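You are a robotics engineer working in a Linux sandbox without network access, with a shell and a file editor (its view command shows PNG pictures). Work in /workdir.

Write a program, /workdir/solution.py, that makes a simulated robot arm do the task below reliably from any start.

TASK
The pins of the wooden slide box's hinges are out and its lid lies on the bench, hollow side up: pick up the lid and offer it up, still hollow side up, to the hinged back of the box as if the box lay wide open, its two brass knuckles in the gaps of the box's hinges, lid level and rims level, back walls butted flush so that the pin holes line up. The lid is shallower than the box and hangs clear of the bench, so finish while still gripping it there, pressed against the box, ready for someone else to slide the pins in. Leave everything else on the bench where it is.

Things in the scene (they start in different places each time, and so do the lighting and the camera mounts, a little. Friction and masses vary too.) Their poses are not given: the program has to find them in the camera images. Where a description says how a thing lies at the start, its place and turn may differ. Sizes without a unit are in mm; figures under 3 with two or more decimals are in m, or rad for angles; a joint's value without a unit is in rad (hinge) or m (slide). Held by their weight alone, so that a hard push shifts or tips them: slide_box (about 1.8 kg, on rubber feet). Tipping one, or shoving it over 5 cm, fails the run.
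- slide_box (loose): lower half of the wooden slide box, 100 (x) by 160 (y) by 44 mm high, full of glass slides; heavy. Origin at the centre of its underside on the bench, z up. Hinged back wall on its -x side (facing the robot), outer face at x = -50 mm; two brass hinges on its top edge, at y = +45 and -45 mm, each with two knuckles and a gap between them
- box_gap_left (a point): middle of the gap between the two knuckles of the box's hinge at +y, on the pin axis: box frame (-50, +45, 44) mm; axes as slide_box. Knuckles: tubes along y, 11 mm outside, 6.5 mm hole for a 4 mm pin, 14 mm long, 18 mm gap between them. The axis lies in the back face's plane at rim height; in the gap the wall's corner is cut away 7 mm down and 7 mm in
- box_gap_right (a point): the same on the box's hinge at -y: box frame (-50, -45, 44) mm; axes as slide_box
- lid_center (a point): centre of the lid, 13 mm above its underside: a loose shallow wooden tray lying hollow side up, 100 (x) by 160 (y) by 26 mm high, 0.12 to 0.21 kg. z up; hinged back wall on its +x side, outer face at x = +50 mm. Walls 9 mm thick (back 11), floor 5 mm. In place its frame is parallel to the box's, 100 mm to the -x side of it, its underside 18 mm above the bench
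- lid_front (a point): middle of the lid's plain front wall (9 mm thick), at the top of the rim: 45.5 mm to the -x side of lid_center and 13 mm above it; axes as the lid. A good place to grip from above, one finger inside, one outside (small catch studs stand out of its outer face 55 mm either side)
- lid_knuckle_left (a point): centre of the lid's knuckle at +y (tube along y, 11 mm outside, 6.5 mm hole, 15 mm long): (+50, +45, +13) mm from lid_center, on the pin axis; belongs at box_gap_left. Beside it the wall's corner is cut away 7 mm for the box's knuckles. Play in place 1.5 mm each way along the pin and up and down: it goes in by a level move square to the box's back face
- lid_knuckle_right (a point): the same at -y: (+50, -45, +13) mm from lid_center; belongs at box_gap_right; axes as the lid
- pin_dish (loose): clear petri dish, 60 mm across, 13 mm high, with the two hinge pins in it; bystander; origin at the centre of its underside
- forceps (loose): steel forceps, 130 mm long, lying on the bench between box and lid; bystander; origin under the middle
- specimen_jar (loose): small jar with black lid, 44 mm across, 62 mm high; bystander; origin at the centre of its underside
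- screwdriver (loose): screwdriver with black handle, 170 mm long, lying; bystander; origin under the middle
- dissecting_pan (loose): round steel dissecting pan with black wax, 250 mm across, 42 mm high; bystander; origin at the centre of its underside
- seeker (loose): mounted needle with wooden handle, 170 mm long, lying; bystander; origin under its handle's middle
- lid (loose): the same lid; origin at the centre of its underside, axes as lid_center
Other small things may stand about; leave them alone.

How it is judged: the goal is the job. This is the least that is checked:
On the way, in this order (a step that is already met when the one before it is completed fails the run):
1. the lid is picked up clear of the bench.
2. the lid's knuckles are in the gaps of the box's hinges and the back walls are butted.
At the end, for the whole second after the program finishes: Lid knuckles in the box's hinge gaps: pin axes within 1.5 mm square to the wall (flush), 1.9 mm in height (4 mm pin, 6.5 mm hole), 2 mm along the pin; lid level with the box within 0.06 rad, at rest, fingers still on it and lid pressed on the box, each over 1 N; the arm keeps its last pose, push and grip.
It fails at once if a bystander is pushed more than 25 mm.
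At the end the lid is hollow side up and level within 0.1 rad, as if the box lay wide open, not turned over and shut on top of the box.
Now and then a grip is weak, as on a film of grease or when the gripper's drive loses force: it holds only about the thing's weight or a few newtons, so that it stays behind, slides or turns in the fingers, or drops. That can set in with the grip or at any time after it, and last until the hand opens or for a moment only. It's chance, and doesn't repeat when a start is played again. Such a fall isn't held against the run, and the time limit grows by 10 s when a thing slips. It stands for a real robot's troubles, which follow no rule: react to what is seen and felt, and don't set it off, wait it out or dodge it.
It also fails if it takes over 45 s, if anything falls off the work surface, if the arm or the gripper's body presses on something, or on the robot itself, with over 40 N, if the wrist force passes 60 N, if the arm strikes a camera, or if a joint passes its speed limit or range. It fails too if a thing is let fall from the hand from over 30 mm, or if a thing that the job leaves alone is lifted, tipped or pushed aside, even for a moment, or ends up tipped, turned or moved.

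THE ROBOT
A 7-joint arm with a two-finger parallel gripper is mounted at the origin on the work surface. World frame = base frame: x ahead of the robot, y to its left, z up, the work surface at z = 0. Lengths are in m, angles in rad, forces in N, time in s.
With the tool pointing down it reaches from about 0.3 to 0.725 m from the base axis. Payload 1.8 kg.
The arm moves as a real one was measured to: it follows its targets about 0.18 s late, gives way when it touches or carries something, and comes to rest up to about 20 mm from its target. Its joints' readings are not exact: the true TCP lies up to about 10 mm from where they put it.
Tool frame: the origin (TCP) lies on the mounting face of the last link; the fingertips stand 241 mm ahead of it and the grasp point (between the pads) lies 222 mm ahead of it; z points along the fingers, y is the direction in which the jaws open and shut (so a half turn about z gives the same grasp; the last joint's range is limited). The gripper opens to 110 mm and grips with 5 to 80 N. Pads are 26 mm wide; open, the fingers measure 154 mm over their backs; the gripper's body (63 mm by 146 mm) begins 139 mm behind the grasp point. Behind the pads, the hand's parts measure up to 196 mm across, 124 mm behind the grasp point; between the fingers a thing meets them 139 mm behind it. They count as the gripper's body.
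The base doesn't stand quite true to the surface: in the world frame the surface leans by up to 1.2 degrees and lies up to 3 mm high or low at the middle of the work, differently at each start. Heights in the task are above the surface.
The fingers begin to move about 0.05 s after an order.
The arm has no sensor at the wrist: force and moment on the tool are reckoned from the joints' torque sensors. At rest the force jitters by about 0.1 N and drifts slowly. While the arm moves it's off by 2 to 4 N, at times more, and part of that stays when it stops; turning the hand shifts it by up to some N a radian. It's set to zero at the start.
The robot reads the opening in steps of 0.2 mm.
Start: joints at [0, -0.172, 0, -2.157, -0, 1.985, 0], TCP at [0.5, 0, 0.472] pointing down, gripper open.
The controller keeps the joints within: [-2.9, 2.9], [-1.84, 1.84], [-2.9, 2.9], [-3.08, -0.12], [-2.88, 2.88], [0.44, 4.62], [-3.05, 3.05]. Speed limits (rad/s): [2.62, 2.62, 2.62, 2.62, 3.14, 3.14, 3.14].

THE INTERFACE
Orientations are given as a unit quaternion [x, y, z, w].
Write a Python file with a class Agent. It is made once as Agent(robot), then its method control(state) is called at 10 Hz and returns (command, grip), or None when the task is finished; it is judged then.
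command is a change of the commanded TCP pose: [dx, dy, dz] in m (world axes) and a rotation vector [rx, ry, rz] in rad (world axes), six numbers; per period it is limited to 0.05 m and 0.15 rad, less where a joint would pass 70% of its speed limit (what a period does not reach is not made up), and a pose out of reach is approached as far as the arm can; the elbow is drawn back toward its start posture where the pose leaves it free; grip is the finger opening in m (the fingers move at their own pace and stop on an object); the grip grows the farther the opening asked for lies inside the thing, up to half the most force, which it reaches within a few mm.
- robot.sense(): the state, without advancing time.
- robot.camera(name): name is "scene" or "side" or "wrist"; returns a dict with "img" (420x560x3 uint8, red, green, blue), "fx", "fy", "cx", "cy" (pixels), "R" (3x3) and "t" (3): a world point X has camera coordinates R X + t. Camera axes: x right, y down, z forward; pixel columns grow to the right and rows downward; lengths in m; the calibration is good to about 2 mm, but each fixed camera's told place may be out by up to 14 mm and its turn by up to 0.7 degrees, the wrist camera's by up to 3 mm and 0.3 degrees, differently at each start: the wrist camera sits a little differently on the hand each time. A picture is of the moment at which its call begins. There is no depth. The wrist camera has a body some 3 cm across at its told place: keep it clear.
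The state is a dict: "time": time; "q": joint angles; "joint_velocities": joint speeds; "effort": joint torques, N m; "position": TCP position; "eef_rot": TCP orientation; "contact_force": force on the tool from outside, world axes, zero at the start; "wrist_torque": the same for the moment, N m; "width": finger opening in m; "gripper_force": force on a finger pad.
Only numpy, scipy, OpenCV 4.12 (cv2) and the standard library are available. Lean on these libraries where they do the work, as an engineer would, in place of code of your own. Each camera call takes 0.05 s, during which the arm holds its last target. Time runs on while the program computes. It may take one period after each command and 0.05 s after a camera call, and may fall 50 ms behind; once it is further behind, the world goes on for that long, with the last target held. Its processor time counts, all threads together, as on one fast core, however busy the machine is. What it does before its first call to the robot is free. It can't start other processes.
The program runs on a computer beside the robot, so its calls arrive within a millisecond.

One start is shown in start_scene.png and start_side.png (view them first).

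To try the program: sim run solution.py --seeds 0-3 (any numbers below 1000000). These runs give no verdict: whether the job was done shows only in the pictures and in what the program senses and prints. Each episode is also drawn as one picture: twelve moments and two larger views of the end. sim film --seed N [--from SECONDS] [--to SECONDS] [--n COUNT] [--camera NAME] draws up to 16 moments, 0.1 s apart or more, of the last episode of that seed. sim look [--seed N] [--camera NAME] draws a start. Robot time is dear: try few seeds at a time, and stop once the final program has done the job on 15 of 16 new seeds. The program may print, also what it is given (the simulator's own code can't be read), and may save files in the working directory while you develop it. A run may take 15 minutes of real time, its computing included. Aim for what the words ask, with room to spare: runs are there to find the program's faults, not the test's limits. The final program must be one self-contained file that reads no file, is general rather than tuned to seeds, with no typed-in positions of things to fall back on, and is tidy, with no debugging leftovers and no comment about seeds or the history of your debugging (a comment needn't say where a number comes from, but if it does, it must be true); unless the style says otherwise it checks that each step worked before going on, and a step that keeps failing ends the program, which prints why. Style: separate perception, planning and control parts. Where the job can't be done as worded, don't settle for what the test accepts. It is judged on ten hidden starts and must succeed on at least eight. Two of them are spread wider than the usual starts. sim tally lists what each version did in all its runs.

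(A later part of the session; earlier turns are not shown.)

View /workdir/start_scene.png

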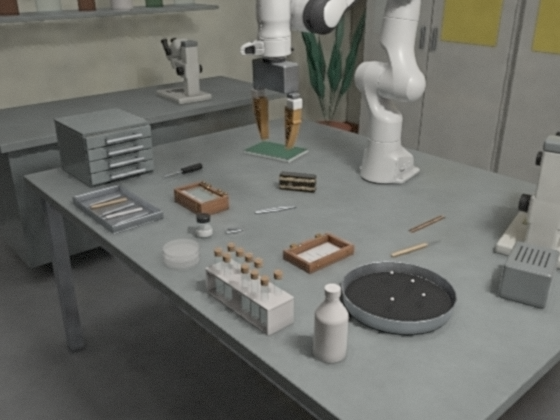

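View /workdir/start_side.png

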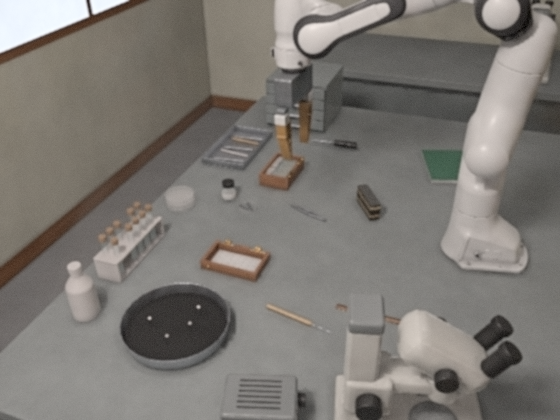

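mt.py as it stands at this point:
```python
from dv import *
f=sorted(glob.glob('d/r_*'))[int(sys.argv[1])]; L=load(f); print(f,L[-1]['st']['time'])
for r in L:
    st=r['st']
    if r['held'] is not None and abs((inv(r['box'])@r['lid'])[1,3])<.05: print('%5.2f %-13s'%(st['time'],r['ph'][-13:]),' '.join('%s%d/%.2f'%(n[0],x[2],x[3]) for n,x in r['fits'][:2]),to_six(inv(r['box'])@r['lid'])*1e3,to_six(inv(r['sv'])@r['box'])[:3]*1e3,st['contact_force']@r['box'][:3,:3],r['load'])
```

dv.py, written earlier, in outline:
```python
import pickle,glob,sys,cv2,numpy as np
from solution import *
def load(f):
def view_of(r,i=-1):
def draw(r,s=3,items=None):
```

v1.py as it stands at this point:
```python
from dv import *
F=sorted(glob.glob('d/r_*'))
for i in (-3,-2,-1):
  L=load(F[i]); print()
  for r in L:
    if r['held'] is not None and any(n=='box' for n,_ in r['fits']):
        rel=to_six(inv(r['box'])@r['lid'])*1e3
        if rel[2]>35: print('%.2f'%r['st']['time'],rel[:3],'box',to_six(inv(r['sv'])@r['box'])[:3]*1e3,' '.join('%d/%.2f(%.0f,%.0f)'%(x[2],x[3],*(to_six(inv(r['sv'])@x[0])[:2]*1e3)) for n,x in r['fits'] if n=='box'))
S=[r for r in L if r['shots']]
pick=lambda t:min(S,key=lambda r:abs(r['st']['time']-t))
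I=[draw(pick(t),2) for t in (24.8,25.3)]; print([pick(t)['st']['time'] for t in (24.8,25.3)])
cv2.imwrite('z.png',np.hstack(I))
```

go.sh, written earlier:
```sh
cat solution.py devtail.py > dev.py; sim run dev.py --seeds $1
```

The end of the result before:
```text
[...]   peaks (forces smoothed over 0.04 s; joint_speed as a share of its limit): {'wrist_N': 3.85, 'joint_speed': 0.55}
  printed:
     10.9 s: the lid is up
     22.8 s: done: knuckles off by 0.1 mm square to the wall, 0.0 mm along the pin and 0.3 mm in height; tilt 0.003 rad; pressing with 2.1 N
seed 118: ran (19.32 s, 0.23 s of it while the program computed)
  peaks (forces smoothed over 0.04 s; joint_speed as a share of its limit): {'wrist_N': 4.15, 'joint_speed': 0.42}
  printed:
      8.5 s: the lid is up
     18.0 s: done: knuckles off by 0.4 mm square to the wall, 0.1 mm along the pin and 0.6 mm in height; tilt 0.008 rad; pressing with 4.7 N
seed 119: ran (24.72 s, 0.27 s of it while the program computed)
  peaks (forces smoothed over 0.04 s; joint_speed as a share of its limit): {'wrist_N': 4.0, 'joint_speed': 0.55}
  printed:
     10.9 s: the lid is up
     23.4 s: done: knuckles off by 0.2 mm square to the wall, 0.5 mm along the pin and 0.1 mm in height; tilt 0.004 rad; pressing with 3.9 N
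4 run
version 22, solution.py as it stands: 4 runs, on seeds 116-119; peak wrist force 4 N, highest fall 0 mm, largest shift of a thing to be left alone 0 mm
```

```bash
cd /workdir && sim run solution.py --seeds 120-125 | grep -v drawn; sim tally | tail -1
```

```text
seed 120: ran (21.47 s, 0.22 s of it while the program computed)
  peaks (forces smoothed over 0.04 s; joint_speed as a share of its limit): {'wrist_N': 3.94, 'joint_speed': 0.54}
  printed:
      9.0 s: the lid is up
     20.2 s: done: knuckles off by 0.1 mm square to the wall, 0.8 mm along the pin and 0.4 mm in height; tilt 0.002 rad; pressing with 4.3 N
seed 121: ran (21.36 s, 0.16 s of it while the program computed)
  peaks (forces smoothed over 0.04 s; joint_speed as a share of its limit): {'wrist_N': 3.87, 'joint_speed': 0.56}
  printed:
      9.1 s: the lid is up
     20.1 s: done: knuckles off by 0.3 mm square to the wall, 0.4 mm along the pin and 0.1 mm in height; tilt 0.002 rad; pressing with 2.6 N
seed 122: ran (24.35 s, 0.25 s of it while the program computed)
  peaks (forces smoothed over 0.04 s; joint_speed as a share of its limit): {'wrist_N': 3.5, 'joint_speed': 0.54}
  printed:
     10.7 s: the lid is up
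     23.1 s: done: knuckles off by 0.2 mm square to the wall, 0.7 mm along the pin and 0.4 mm in height; tilt 0.005 rad; pressing with 3.8 N
seed 123: ran (19.76 s, 0.21 s of it while the program computed)
  peaks (forces smoothed over 0.04 s; joint_speed as a share of its limit): {'wrist_N': 4.43, 'joint_speed': 0.42}
  printed:
      8.7 s: the lid is up
     18.5 s: done: knuckles off by 0.4 mm square to the wall, 0.1 mm along the pin and 0.6 mm in height; tilt 0.002 rad; pressing with 3.5 N
seed 124: ran (25.95 s, 0.1 s of it while the program computed)
  peaks (forces smoothed over 0.04 s; joint_speed as a share of its limit): {'wrist_N': 4.28, 'joint_speed': 0.42}
  printed:
      8.0 s: the grip has gone weak; gripping afresh
     13.5 s: the lid is up
     24.6 s: done: knuckles off by 0.6 mm square to the wall, 0.3 mm along the pin and 0.1 mm in height; tilt 0.002 rad; pressing with 5.7 N
seed 125: ran (28.98 s, 0.23 s of it while the program computed)
  peaks (forces smoothed over 0.04 s; joint_speed as a share of its limit): {'wrist_N': 4.41, 'joint_speed': 0.42}
  printed:
      7.8 s: the lid is up
     19.0 s: the lid does not line up with the box; backing off
     23.7 s: something stands in the lid's way 7 mm above its place; backing off
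     27.7 s: giving up: 3 offers have failed: something stands in the lid's way 7 mm above its place
6 run
version 22, solution.py as it stands: 10 runs, on seeds 116-125; peak wrist force 4 N, highest fall 0 mm, largest shift of a thing to be left alone 0 mm
```

```bash
cd /workdir && sh go.sh 125 | grep -v drawn; python3 mt.py -1 | cut -c1-150 | head -90
```

```bash
cd /workdir && cat > v1.py <<'E'
from dv import *
L=load(sorted(glob.glob('d/r_*'))[-1]); S=[r for r in L if r['shots']]
pick=lambda t:min(S,key=lambda r:abs(r['st']['time']-t))
I=[draw(pick(t),2) for t in (3,10.3,14,17)]; print([pick(t)['st']['time'] for t in (3,10.3,14,17)])
cv2.imwrite('z.png',np.vstack([np.hstack(I[:2]),np.hstack(I[2:])]))
E
python3 v1.py
```

View /workdir/z.png

```text
seed 125: ran (29.95 s, 0.25 s of it while the program computed)
  peaks (forces smoothed over 0.04 s; joint_speed as a share of its limit): {'wrist_N': 3.87, 'joint_speed': 0.42}
  printed:
      7.8 s: the lid is up
     14.3 s: something stands in the lid's way 7 mm above its place; backing off
     24.4 s: the lid stops 9.3 mm short; backing off
     28.6 s: giving up: 3 offers have failed: something stands in the lid's way 7 mm above its place
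    file d/r_1799223003024506230.pk cal [  0.    2.6  -2.8  -1.7  17.9 -12.1  61.8  -0.5  -0.   -0.4   0.1  -0.4   0. ]
1 run
d/r_1799223003024506230.pk 28.6
 9.40 arry/move_lid l44/0.76 [ -21.2  -43.4   54.5   11.2    2.3 -165. ] [0. 0. 0.] [-4.   0.6 -1.6] [-0.  -1.   0.1  0.6  0.   0.  -0. ]
 9.55 arry/move_lid l40/0.70 [-26.4 -19.6  54.5  11.2   1.8 -82.7] [0. 0. 0.] [-3.9  0.9 -1.9] [-0.  -1.   0.1  0.6  0.   0.  -0. ]
 9.70 arry/move_lid l42/0.70 l43/0.72 [-29.9  -2.8  53.    0.3   6.5 -18.4] [-0.3  0.9  0.5] [-4.9  0.1 -2.4] [-0.  -1.   0.1  0.6  0.   0.  -0. ]
 9.95 arry/move_lid l40/0.67 b29/0.83 [-29.9  -1.8  52.6  -3.3   5.9 -11.9] [-0.2  1.1  0.6] [-5.  -0.  -1.9] [-0.  -1.   0.1  0.6  0.   0.  -0. ]
10.10 arry/move_lid l44/0.73 b28/0.88 [-27.1  -0.5  53.   -1.3   2.5  -7.6] [-0.   1.1  0.6] [-5.4  1.2 -2.6] [-0.3 -0.8 -0.1  0.7 -0.1  0.  -0.1]
10.25 arry/move_lid l42/0.70 b21/0.81 [-19.6   0.4  53.8   0.7  -0.6  -8.7] [0.  1.2 0.3] [-5.1  1.1 -1.4] [-0.3 -0.8 -0.1  0.7 -0.1  0.  -0.1]
10.40 arry/move_lid l45/0.71 b10/0.77 [-11.9   0.2  52.8   7.5  -2.4  -7.4] [0.  1.2 0.3] [-7.8  1.1 -1.7] [-0.2 -0.8 -0.1  0.6 -0.1  0.  -0.1]
10.55 mate/line_up  l43/0.68 b10/0.77 [-7.7 -0.5 50.5  6.6 -0.4 -5.4] [0.  1.2 0.3] [-5.6  0.5 -3. ] [-0.1 -0.9  0.   0.7 -0.2  0.  -0.1]
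10.75 mate/line_up  l45/0.71 b9/0.69 [-6.9 -0.7 49.8  7.3  1.9 -3.5] [0.  1.2 0.3] [-4.6 -0.5 -1.5] [ 0.  -0.7  0.1  0.6 -0.2 -0.  -0.1]
10.90 mate/line_up  l41/0.65 b9/0.69 [-7.3 -0.8 48.5  3.7  1.  -2.2] [0.  1.2 0.3] [-4.4  0.1 -0.1] [ 0.1 -0.6  0.2  0.5 -0.3  0.  -0. ]
11.05 mate/line_up  l44/0.70 b10/0.77 [-7.5 -1.  45.8 -3.8  0.  -1.9] [0.  1.2 0.3] [-3.7 -0.3 -2.5] [ 0.1 -0.6  0.2  0.5 -0.3  0.  -0. ]
11.20 mate/line_up  l45/0.71 b13/0.87 [-8.3 -1.1 42.5 -8.2  2.7  1.8] [0.  1.4 0.3] [-5.6 -0.8 -2.5] [ 0.1 -0.6  0.2  0.5 -0.3  0.1 -0. ]
11.35 mate/line_up  l44/0.70 b16/0.76 [-8.  -0.9 40.  -4.3  3.8  0.6] [0.2 1.4 0.3] [-4.  -0.5 -2.3] [ 0.1 -0.6  0.3  0.4 -0.2  0.1 -0. ]
11.50 mate/line_up  l41/0.68 b18/0.90 [-8.5 -1.  37.4  0.7  2.3 -0.9] [0.2 1.4 0.4] [-6.7  1.  -0.2] [ 0.1 -0.5  0.3  0.4 -0.2  0.1 -0. ]
11.65 mate/line_up  l44/0.73 b17/0.77 [-9.  -0.8 34.3  2.6  3.1  1.2] [0.3 1.5 0.3] [-4.6  0.2 -1. ] [ 0.1 -0.5  0.3  0.5 -0.3  0.1 -0. ]
11.80 mate/line_up  l43/0.72 b18/0.72 [-9.1 -0.5 30.8  4.   2.4  0.9] [0.3 1.4 0.2] [-6.1  1.8  0. ] [ 0.1 -0.5  0.3  0.5 -0.3  0.2 -0. ]
11.95 mate/line_up  l43/0.72 b19/0.76 [-9.1 -0.3 27.5 -2.3  5.5 -3.1] [0.1 1.4 0.4] [-4.9  0.3 -0.1] [ 0.1 -0.5  0.2  0.5 -0.3  0.2 -0. ]
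12.10 mate/line_up  l41/0.68 b17/0.71 [-9.1 -0.  24.3 -1.4  8.9  3.2] [0.1 1.5 0.4] [-4.9  0.6 -1.7] [ 0.1 -0.5  0.1  0.4 -0.3  0.3 -0. ]
12.25 mate/line_up  l44/0.73 b22/0.73 [-9.1  0.3 20.5  3.8  7.7  1.8] [-0.1  1.4  0.9] [-6.6  1.7 -2. ] [ 0.1 -0.6  0.1  0.5 -0.4  0.3 -0. ]
12.40 mate/line_up  l42/0.70 b21/0.72 [-9.4 -0.1 17.1  3.2  2.5 -0.3] [0.  1.4 0.9] [-5.7  0.4 -0.3] [ 0.1 -0.6  0.1  0.6 -0.4  0.3  0. ]
12.55 mate/line_up  l43/0.72 b19/0.66 [-9.3 -0.2 14.2  0.5 -2.6 -1.6] [0.1 1.4 0.6] [-5.7  1.2 -2.6] [ 0.1 -0.6  0.1  0.6 -0.4  0.3  0. ]
12.70 mate/line_up  l45/0.75 b22/0.79 [-8.1 -0.1 11.7  1.9 -3.6 -0.8] [0.1 1.4 0.7] [-5.   2.  -1.3] [ 0.1 -0.7  0.1  0.7 -0.4  0.4  0. ]
12.85 mate/line_up  l44/0.73 b18/0.67 [-7.8 -0.3 10.5  0.6 -1.6 -1.9] [0.2 1.5 0.5] [-4.9  0.2 -2.2] [ 0.1 -0.7  0.1  0.6 -0.4  0.3  0. ]
13.00 mate/line_up  l45/0.75 b19/0.70 [-6.8 -0.  10.6  3.2 -3.3 -1.6] [-0.   1.5  0.8] [-4.4 -0.9 -2.3] [ 0.1 -0.7  0.2  0.6 -0.4  0.3 -0. ]
13.20 mate/line_up  l44/0.73 b18/0.69 [-6.6  0.1 10.8  2.2 -3.6 -0.8] [-0.   1.4  0.8] [-4.5 -0.1 -2.4] [ 0.1 -0.7  0.2  0.6 -0.4  0.3 -0. ]
13.35 mate/line_up  l44/0.73 b20/0.77 [-6.3  0.2  9.9  2.3 -5.9 -0.1] [-0.1  1.4  0.9] [-5.3  0.7 -0.3] [ 0.2 -0.6  0.2  0.5 -0.4  0.2 -0. ]
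13.50 mate/line_up  l46/0.77 b19/0.63 [-6.2  0.2  6.4  3.4 -3.8  0.2] [-0.2  1.4  1. ] [-6.6  0.7 -0.6] [ 0.2 -0.6  0.2  0.5 -0.4  0.2 -0. ]
13.65 mate/line_up  l41/0.68 b19/0.66 [ -6.5   0.2   6.1   2.1 -10.9   0.9] [-0.4  1.4  1. ] [-8.9  0.7  0.5] [ 0.2 -0.6  0.2  0.5 -0.4  0.2 -0. ]
13.80 mate/line_up  l41/0.68 b17/0.59 [ -6.8   0.1   6.6   4.7 -14.2   0.5] [-0.4  1.3  1. ] [-8.3  0.6  0.3] [ 0.2 -0.6  0.2  0.5 -0.4  0.2 -0. ]
13.95 mate/line_up  l44/0.73 b19/0.66 [ -7.    0.2   6.6   6.7 -18.7  -0.9] [-0.4  1.3  1. ] [-8.1  1.3  0.7] [ 0.2 -0.6  0.2  0.5 -0.4  0.2 -0. ]
14.10 mate/line_up  l41/0.68 b17/0.59 [ -7.    0.2   6.9   5.1 -19.3  -0.6] [-0.4  1.3  1. ] [-8.3  1.   2.2] [ 0.2 -0.6  0.2  0.5 -0.4  0.2 -0. ]
14.25 mate/move_lid l42/0.70 b17/0.59 [ -7.    0.1   7.3   1.5 -20.1   0.1] [-0.5  1.3  1. ] [-9.   0.4  2.1] [ 0.2 -0.6  0.2  0.5 -0.4  0.2 -0. ]
14.50 mate/move_lid l41/0.63 b17/0.59 [ -7.    0.    7.3   0.2 -18.   -2.1] [-0.5  1.3  1.2] [-8.3  0.5  2.7] [ 0.2 -0.6  0.2  0.5 -0.4  0.2 -0. ]
14.65 mate/move_lid l43/0.72 b20/0.69 [ -6.8   0.1   7.5   2.6 -11.2  -4.7] [-0.5  1.3  1.2] [-8.6 -1.3  2.1] [ 0.2 -0.6  0.2  0.5 -0.4  0.2 -0. ]
14.80 mate/move_lid l43/0.72 b16/0.62 [-6.5  0.2  7.7  0.8  2.8 -0.8] [-0.4  1.3  1.2] [-6.9  1.1 -1.9] [ 0.2 -0.8  0.3  0.6 -0.3  0.1 -0. ]
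14.95 mate/move_lid l42/0.70 b18/0.69 [-5.7  0.3  9.7 -3.6  7.7  0.4] [-0.2  1.3  1.2] [-7.  -0.8 -1.6] [ 0.2 -0.9  0.3  0.6 -0.6  0.1 -0. ]
15.10 mate/move_lid l44/0.73 b18/0.69 [-5.9  0.5 11.2 -6.  14.   0.1] [0.  1.3 0.9] [-6.1 -2.2 -2.1] [ 0.1 -1.2  0.3  0.7 -0.5  0.1 -0. ]
15.25 mate/move_lid l41/0.68 b20/0.71 [-8.3  0.2 12.2 -9.2 16.6  1.4] [-0.   1.4  1.1] [-6.6 -0.1 -3.3] [ 0.1 -1.3  0.2  0.8 -0.5  0.2 -0. ]
15.40 mate/move_lid l44/0.73 b20/0.69 [-9.4  0.1 15.1 -6.6  8.7  1.7] [0.2 1.4 0.7] [-5.7  1.5 -3.8] [ 0.1 -1.2  0.2  0.8 -0.5  0.2 -0. ]
15.55 mate/line_up  l42/0.70 b21/0.72 [-9.5 -0.  18.3 -4.7  1.5  2.7] [0.1 1.3 0.9] [-7.2  1.2 -3.4] [ 0.  -1.2  0.2  0.8 -0.5  0.2 -0. ]
15.75 mate/line_up  l39/0.65 b20/0.67 [-9.3 -0.3 18.7 -3.7  2.4  1.6] [-0.1  1.3  1.1] [-6.3 -0.2 -3.2] [ 0.  -1.2  0.2  0.8 -0.5  0.2 -0. ]
15.90 mate/line_up  l42/0.70 b20/0.69 [-9.5 -0.4 18.1 -2.7  0.1  2.5] [0.  1.3 1. ] [-5.2  2.  -1.6] [ 0.  -1.2  0.2  0.8 -0.5  0.2 -0. ]
16.05 mate/line_up  l41/0.68 b21/0.72 [-9.7 -0.6 15.7 -3.4 -6.2  0.1] [0.1 1.3 0.8] [-4.7  1.1 -2. ] [-0.  -1.1  0.2  0.8 -0.5  0.3 -0. ]
16.20 mate/line_up  l42/0.70 b18/0.62 [-8.9 -0.8 13.1  0.1 -7.   0.4] [0.  1.4 0.8] [-4.9  0.9 -3.3] [-0.  -1.1  0.2  0.8 -0.4  0.3 -0. ]
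16.35 mate/line_up  l42/0.70 b23/0.82 [-7.8 -1.1 12.2  1.2 -4.2  0.5] [-0.   1.4  0.7] [-4.1  1.7 -2.1] [ 0.  -1.   0.3  0.9 -0.4  0.2 -0. ]
16.50 mate/line_up  l43/0.72 b23/0.79 [-7.3 -1.  11.6  3.1 -2.   1.4] [-0.1  1.3  0.9] [-4.8  1.4 -3. ] [ 0.1 -1.   0.3  0.9 -0.4  0.2 -0. ]
16.65 mate/line_up  l43/0.72 b21/0.72 [-7.1 -0.5 11.3 -1.1 -0.1  1.9] [-0.2  1.4  1. ] [-4.8  0.4 -3.3] [ 0.1 -1.   0.3  0.9 -0.4  0.2 -0. ]
16.80 mate/line_up  l42/0.70 b19/0.73 [-7.4  0.3 11.4  0.8 -0.5  1.2] [-0.1  1.3  0.9] [-4.5 -0.1 -2.3] [ 0.1 -1.   0.2  0.9 -0.4  0.2 -0. ]
16.95 mate/line_up  l41/0.68 b20/0.77 [-7.6  0.3 11.8 -0.4 -0.7 -0.8] [0.1 1.4 0.6] [-3.9  0.2 -1.7] [ 0.2 -1.   0.2  0.8 -0.4  0.2 -0. ]
17.15 mate/line_up  l42/0.70 b17/0.65 [-7.7  0.3 11.9 -0.  -1.3  2.3] [0.1 1.4 0.5] [-3.9  0.6 -1.6] [ 0.2 -1.   0.2  0.8 -0.4  0.2 -0. ]
17.30 mate/line_up  l42/0.70 b19/0.73 [-7.3  0.1 11.  -0.5 -0.1  2.9] [-0.1  1.5  0.8] [-5.5 -0.8 -1.3] [ 0.2 -0.8  0.2  0.7 -0.4  0.1 -0. ]
17.45 mate/line_up  l45/0.75 b19/0.70 [-6.9  0.   8.1  2.  -3.2  1.7] [-0.1  1.4  1. ] [-5.7  0.9  0.4] [ 0.2 -0.8  0.2  0.6 -0.4  0.1 -0. ]
17.60 mate/line_up  l46/0.77 b15/0.52 [-6.8  0.1  6.1  2.5 -7.4  0.7] [-0.2  1.3  1. ] [-4.4  0.3 -0.4] [ 0.3 -0.6  0.2  0.5 -0.4  0.1  0. ]
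17.75 mate/line_up  l41/0.68 b18/0.62 [ -7.2   0.2   6.1   1.4 -11.4   0.5] [-0.3  1.3  1.1] [-6.4 -0.1 -0.1] [ 0.3 -0.6  0.2  0.5 -0.4  0.1  0. ]
17.90 mate/line_up  l42/0.70 b18/0.62 [ -7.3   0.2   6.2   2.8 -14.3   1.5] [-0.5  1.3  1.1] [-5.9 -0.7  0.2] [ 0.3 -0.6  0.2  0.5 -0.4  0.1  0. ]
18.05 mate/line_up  l41/0.68 b15/0.52 [ -7.6   0.1   6.4  -1.2 -17.2   0.1] [-0.5  1.3  1.1] [-6.8 -1.3  0.8] [ 0.3 -0.6  0.2  0.5 -0.4  0.1  0. ]
18.20 mate/line_up  l41/0.68 b20/0.69 [ -7.8   0.1   6.2   1.5 -15.9   1.7] [-0.5  1.3  1.2] [-6.7 -0.7  0.1] [ 0.3 -0.6  0.2  0.5 -0.4  0.1  0. ]
18.35 mate/line_up  l40/0.67 b20/0.71 [ -8.5   0.1   5.5   1.1 -11.4   1.2] [-0.5  1.3  1.2] [-6.9 -2.9  0.7] [ 0.1 -0.4  0.2  0.6 -0.4  0.1 -0. ]
18.50 mate/line_up  l43/0.72 b19/0.66 [-9.5 -0.2  1.3 -9.   2.6 -2.1] [-0.5  1.3  1.2] [-6.6  0.9 -2.7] [ 0.  -0.5  0.1  0.7 -0.3  0.1 -0. ]
18.65 mate/line_up  l45/0.75 b18/0.62 [ -9.4  -0.1  -2.1 -11.8   7.5  -2.2] [-0.4  1.3  1.3] [-6.7  1.5 -3.4] [-0.1 -0.8  0.1  0.7 -0.3  0.2 -0. ]
18.80 mate/line_up  l44/0.73 b18/0.62 [-9.1  0.4 -3.2 -9.3  8.8  0.1] [-0.5  1.3  1.3] [-6.7  2.3 -1.8] [-0.2 -0.9  0.1  0.7 -0.3  0.3 -0.1]
18.95 mate/line_up  l44/0.73 b18/0.62 [-9.3  0.6 -3.4 -2.8  8.1  0.6] [-0.3  1.3  1.2] [-5.4  2.9 -0.1] [-0.3 -1.   0.   0.8 -0.3  0.3 -0.1]
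19.10 mate/line_up  l44/0.73 b19/0.66 [-9.2  0.5 -3.2 -1.4 11.1 -1.3] [-0.3  1.3  1.3] [-5.1  1.8 -0.2] [-0.2 -1.1 -0.   0.8 -0.3  0.3 -0.1]
19.25 mate/line_up  l44/0.73 b17/0.59 [-9.2  0.  -2.6 -0.   7.7 -1.4] [-0.3  1.3  1.3] [-5.2  1.6 -1.7] [-0.1 -1.2 -0.1  0.9 -0.3  0.4 -0.1]
19.40 mate/line_up  l42/0.70 b17/0.59 [-9.3 -0.1 -2.3  1.7  5.2 -0.9] [-0.3  1.3  1.3] [-6.   1.7 -0.3] [-0.1 -1.2 -0.2  1.  -0.3  0.4 -0.1]
19.55 mate/line_up  l44/0.73 b18/0.62 [-9.2 -0.4 -1.7  2.   6.8  3.4] [-0.3  1.4  1.1] [-7.3  2.1 -1. ] [-0.  -1.3 -0.2  1.  -0.4  0.4 -0. ]
19.70 mate/line_up  l42/0.70 b22/0.76 [-9.1 -0.3 -1.8 -0.8  6.  -0.4] [-0.5  1.3  1.2] [-7.4  1.6 -0.6] [ 0.1 -1.4 -0.2  1.  -0.4  0.4 -0. ]
19.85 mate/line_up  l45/0.75 b18/0.62 [-9.2 -0.2 -1.6  0.5  6.5  2.5] [-0.3  1.4  1.1] [-7.6  1.6 -0. ] [ 0.1 -1.4 -0.3  1.  -0.4  0.5 -0. ]
20.00 mate/line_up  l46/0.77 b23/0.79 [-9.1 -0.  -1.4  0.4  4.4  1.5] [-0.4  1.3  1.2] [-6.7  0.8 -1.4] [ 0.1 -1.5 -0.3  1.1 -0.4  0.5  0. ]
20.15 mate/line_up  l44/0.73 b14/0.48 [-9.1 -0.2 -1.  -1.2  3.3  0.8] [-0.4  1.3  1.2] [-6.6  1.2 -2.4] [ 0.1 -1.5 -0.3  1.1 -0.4  0.5  0. ]
20.30 mate/line_up  l43/0.72 b17/0.59 [-9.3 -0.1 -0.6 -3.9  3.3 -0.5] [-0.2  1.3  1.1] [-6.6  1.2 -2.7] [ 0.  -1.5 -0.3  1.1 -0.4  0.5  0. ]
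20.45 mate/line_up  l43/0.72 b19/0.66 [-9.4 -0.1 -0.6 -1.9  2.7  1.5] [-0.1  1.3  1.1] [-6.9  1.2 -2.7] [-0.1 -1.5 -0.3  1.1 -0.4  0.6  0. ]
20.60 mate/line_up  l42/0.70 b20/0.69 [-9.3 -0.2 -0.6 -3.6  2.2  2.6] [-0.2  1.4  1. ] [-7.5  0.3 -2.3] [-0.1 -1.5 -0.3  1.1 -0.4  0.6  0. ]
20.75 mate/line_up  l46/0.77 b19/0.66 [-9.3 -0.1 -0.6 -0.9  0.5 -1. ] [-0.2  1.4  1.1] [-7.   0.4 -2.2] [-0.2 -1.5 -0.3  1.1 -0.4  0.6  0. ]
20.90 mate/line_up  l44/0.73 b20/0.69 [-9.3 -0.1 -0.6 -0.3 -0.6  2.1] [-0.2  1.4  1. ] [-7.1  0.3 -2.3] [-0.3 -1.5 -0.3  1.2 -0.4  0.6  0. ]
21.05 mate/insert   l46/0.77 b20/0.69 [-9.3 -0.1 -0.7  1.8  1.9  3. ] [-0.2  1.4  1.1] [-7.   0.2 -2.3] [-0.3 -1.5 -0.3  1.2 -0.4  0.6  0. ]
21.25 mate/insert   l42/0.70 b23/0.79 [-9.2 -0.1 -0.7  0.4 -1.  -0.5] [-0.4  1.4  1.2] [-7.1  0.3 -2.2] [-0.3 -1.5 -0.3  1.2 -0.4  0.6  0. ]
21.40 mate/insert   l43/0.72 b20/0.69 [-9.3 -0.1 -0.6 -2.  -2.  -0.3] [-0.2  1.4  1.2] [-6.9  0.4 -2.3] [-0.3 -1.5 -0.3  1.2 -0.4  0.6  0. ]
21.55 mate/insert   l45/0.75 b18/0.62 [-9.3 -0.1 -0.6  0.8  1.5  3.1] [-0.2  1.4  1.1] [-7.7  0.8 -2.3] [-0.3 -1.5 -0.3  1.2 -0.4  0.6  0. ]
21.70 mate/insert   l45/0.75 b21/0.72 [-9.2 -0.1 -0.6  1.2  2.8  4.9] [-0.2  1.4  1.1] [-8.5  0.2 -2.5] [-0.3 -1.5 -0.3  1.2 -0.4  0.6  0. ]
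21.85 mate/insert   l46/0.77 b17/0.59 [-9.3 -0.1 -0.7  2.4  3.1  3.6] [-0.1  1.4  1.1] [-8.7  0.2 -2.1] [-0.3 -1.5 -0.3  1.2 -0.4  0.6  0. ]
22.00 mate/insert   l44/0.73 b16/0.55 [-9.3 -0.1 -0.7  1.4  4.1  2.7] [-0.   1.4  1.1] [-8.  -0.3 -1.9] [-0.3 -1.5 -0.3  1.2 -0.4  0.6  0. ]
22.15 mate/insert   l44/0.73 b17/0.59 [-9.4 -0.1 -0.6  2.   3.2  2.5] [-0.   1.4  1.1] [-8.  -0.3 -2. ] [-0.3 -1.5 -0.3  1.2 -0.4  0.6  0. ]
22.30 mate/insert   l43/0.72 b19/0.66 [-9.4 -0.1 -0.6  2.3  2.9  3.4] [-0.   1.4  1.1] [-8.1 -0.2 -2. ] [-0.3 -1.5 -0.3  1.2 -0.4  0.6  0. ]
22.45 mate/insert   l46/0.77 b16/0.55 [-9.4 -0.1 -0.7  4.1  5.5  2.8] [0.  1.4 1.1] [-8.1 -0.3 -2.1] [-0.3 -1.5 -0.3  1.2 -0.4  0.6  0. ]
22.60 mate/insert   l44/0.73 b18/0.62 [-9.4 -0.  -0.7  1.8  4.8  2.7] [0.  1.4 1.1] [-8.1 -0.1 -2.1] [-0.3 -1.5 -0.3  1.2 -0.4  0.6  0. ]
22.75 mate/insert   l43/0.72 b15/0.52 [-9.5 -0.  -0.5 -2.5  0.6  1.7] [0.  1.4 1. ] [-8.2  0.2 -2.6] [-0.3 -1.5 -0.3  1.2 -0.4  0.6  0. ]
22.90 mate/insert   l45/0.75 b16/0.55 [-9.5 -0.  -0.5 -1.   1.   1.3] [0.1 1.4 1. ] [-8.3  0.5 -2.7] [-0.3 -1.5 -0.3  1.2 -0.4  0.6  0. ]
23.05 mate/insert   l44/0.73 b15/0.52 [-9.5 -0.  -0.6 -0.5  1.1  0.7] [0.1 1.4 1.1] [-8.2  0.6 -2.3] [-0.3 -1.5 -0.3  1.2 -0.4  0.6  0. ]
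```

```text
[3.0, 10.4, 13.95, 17.15]
```

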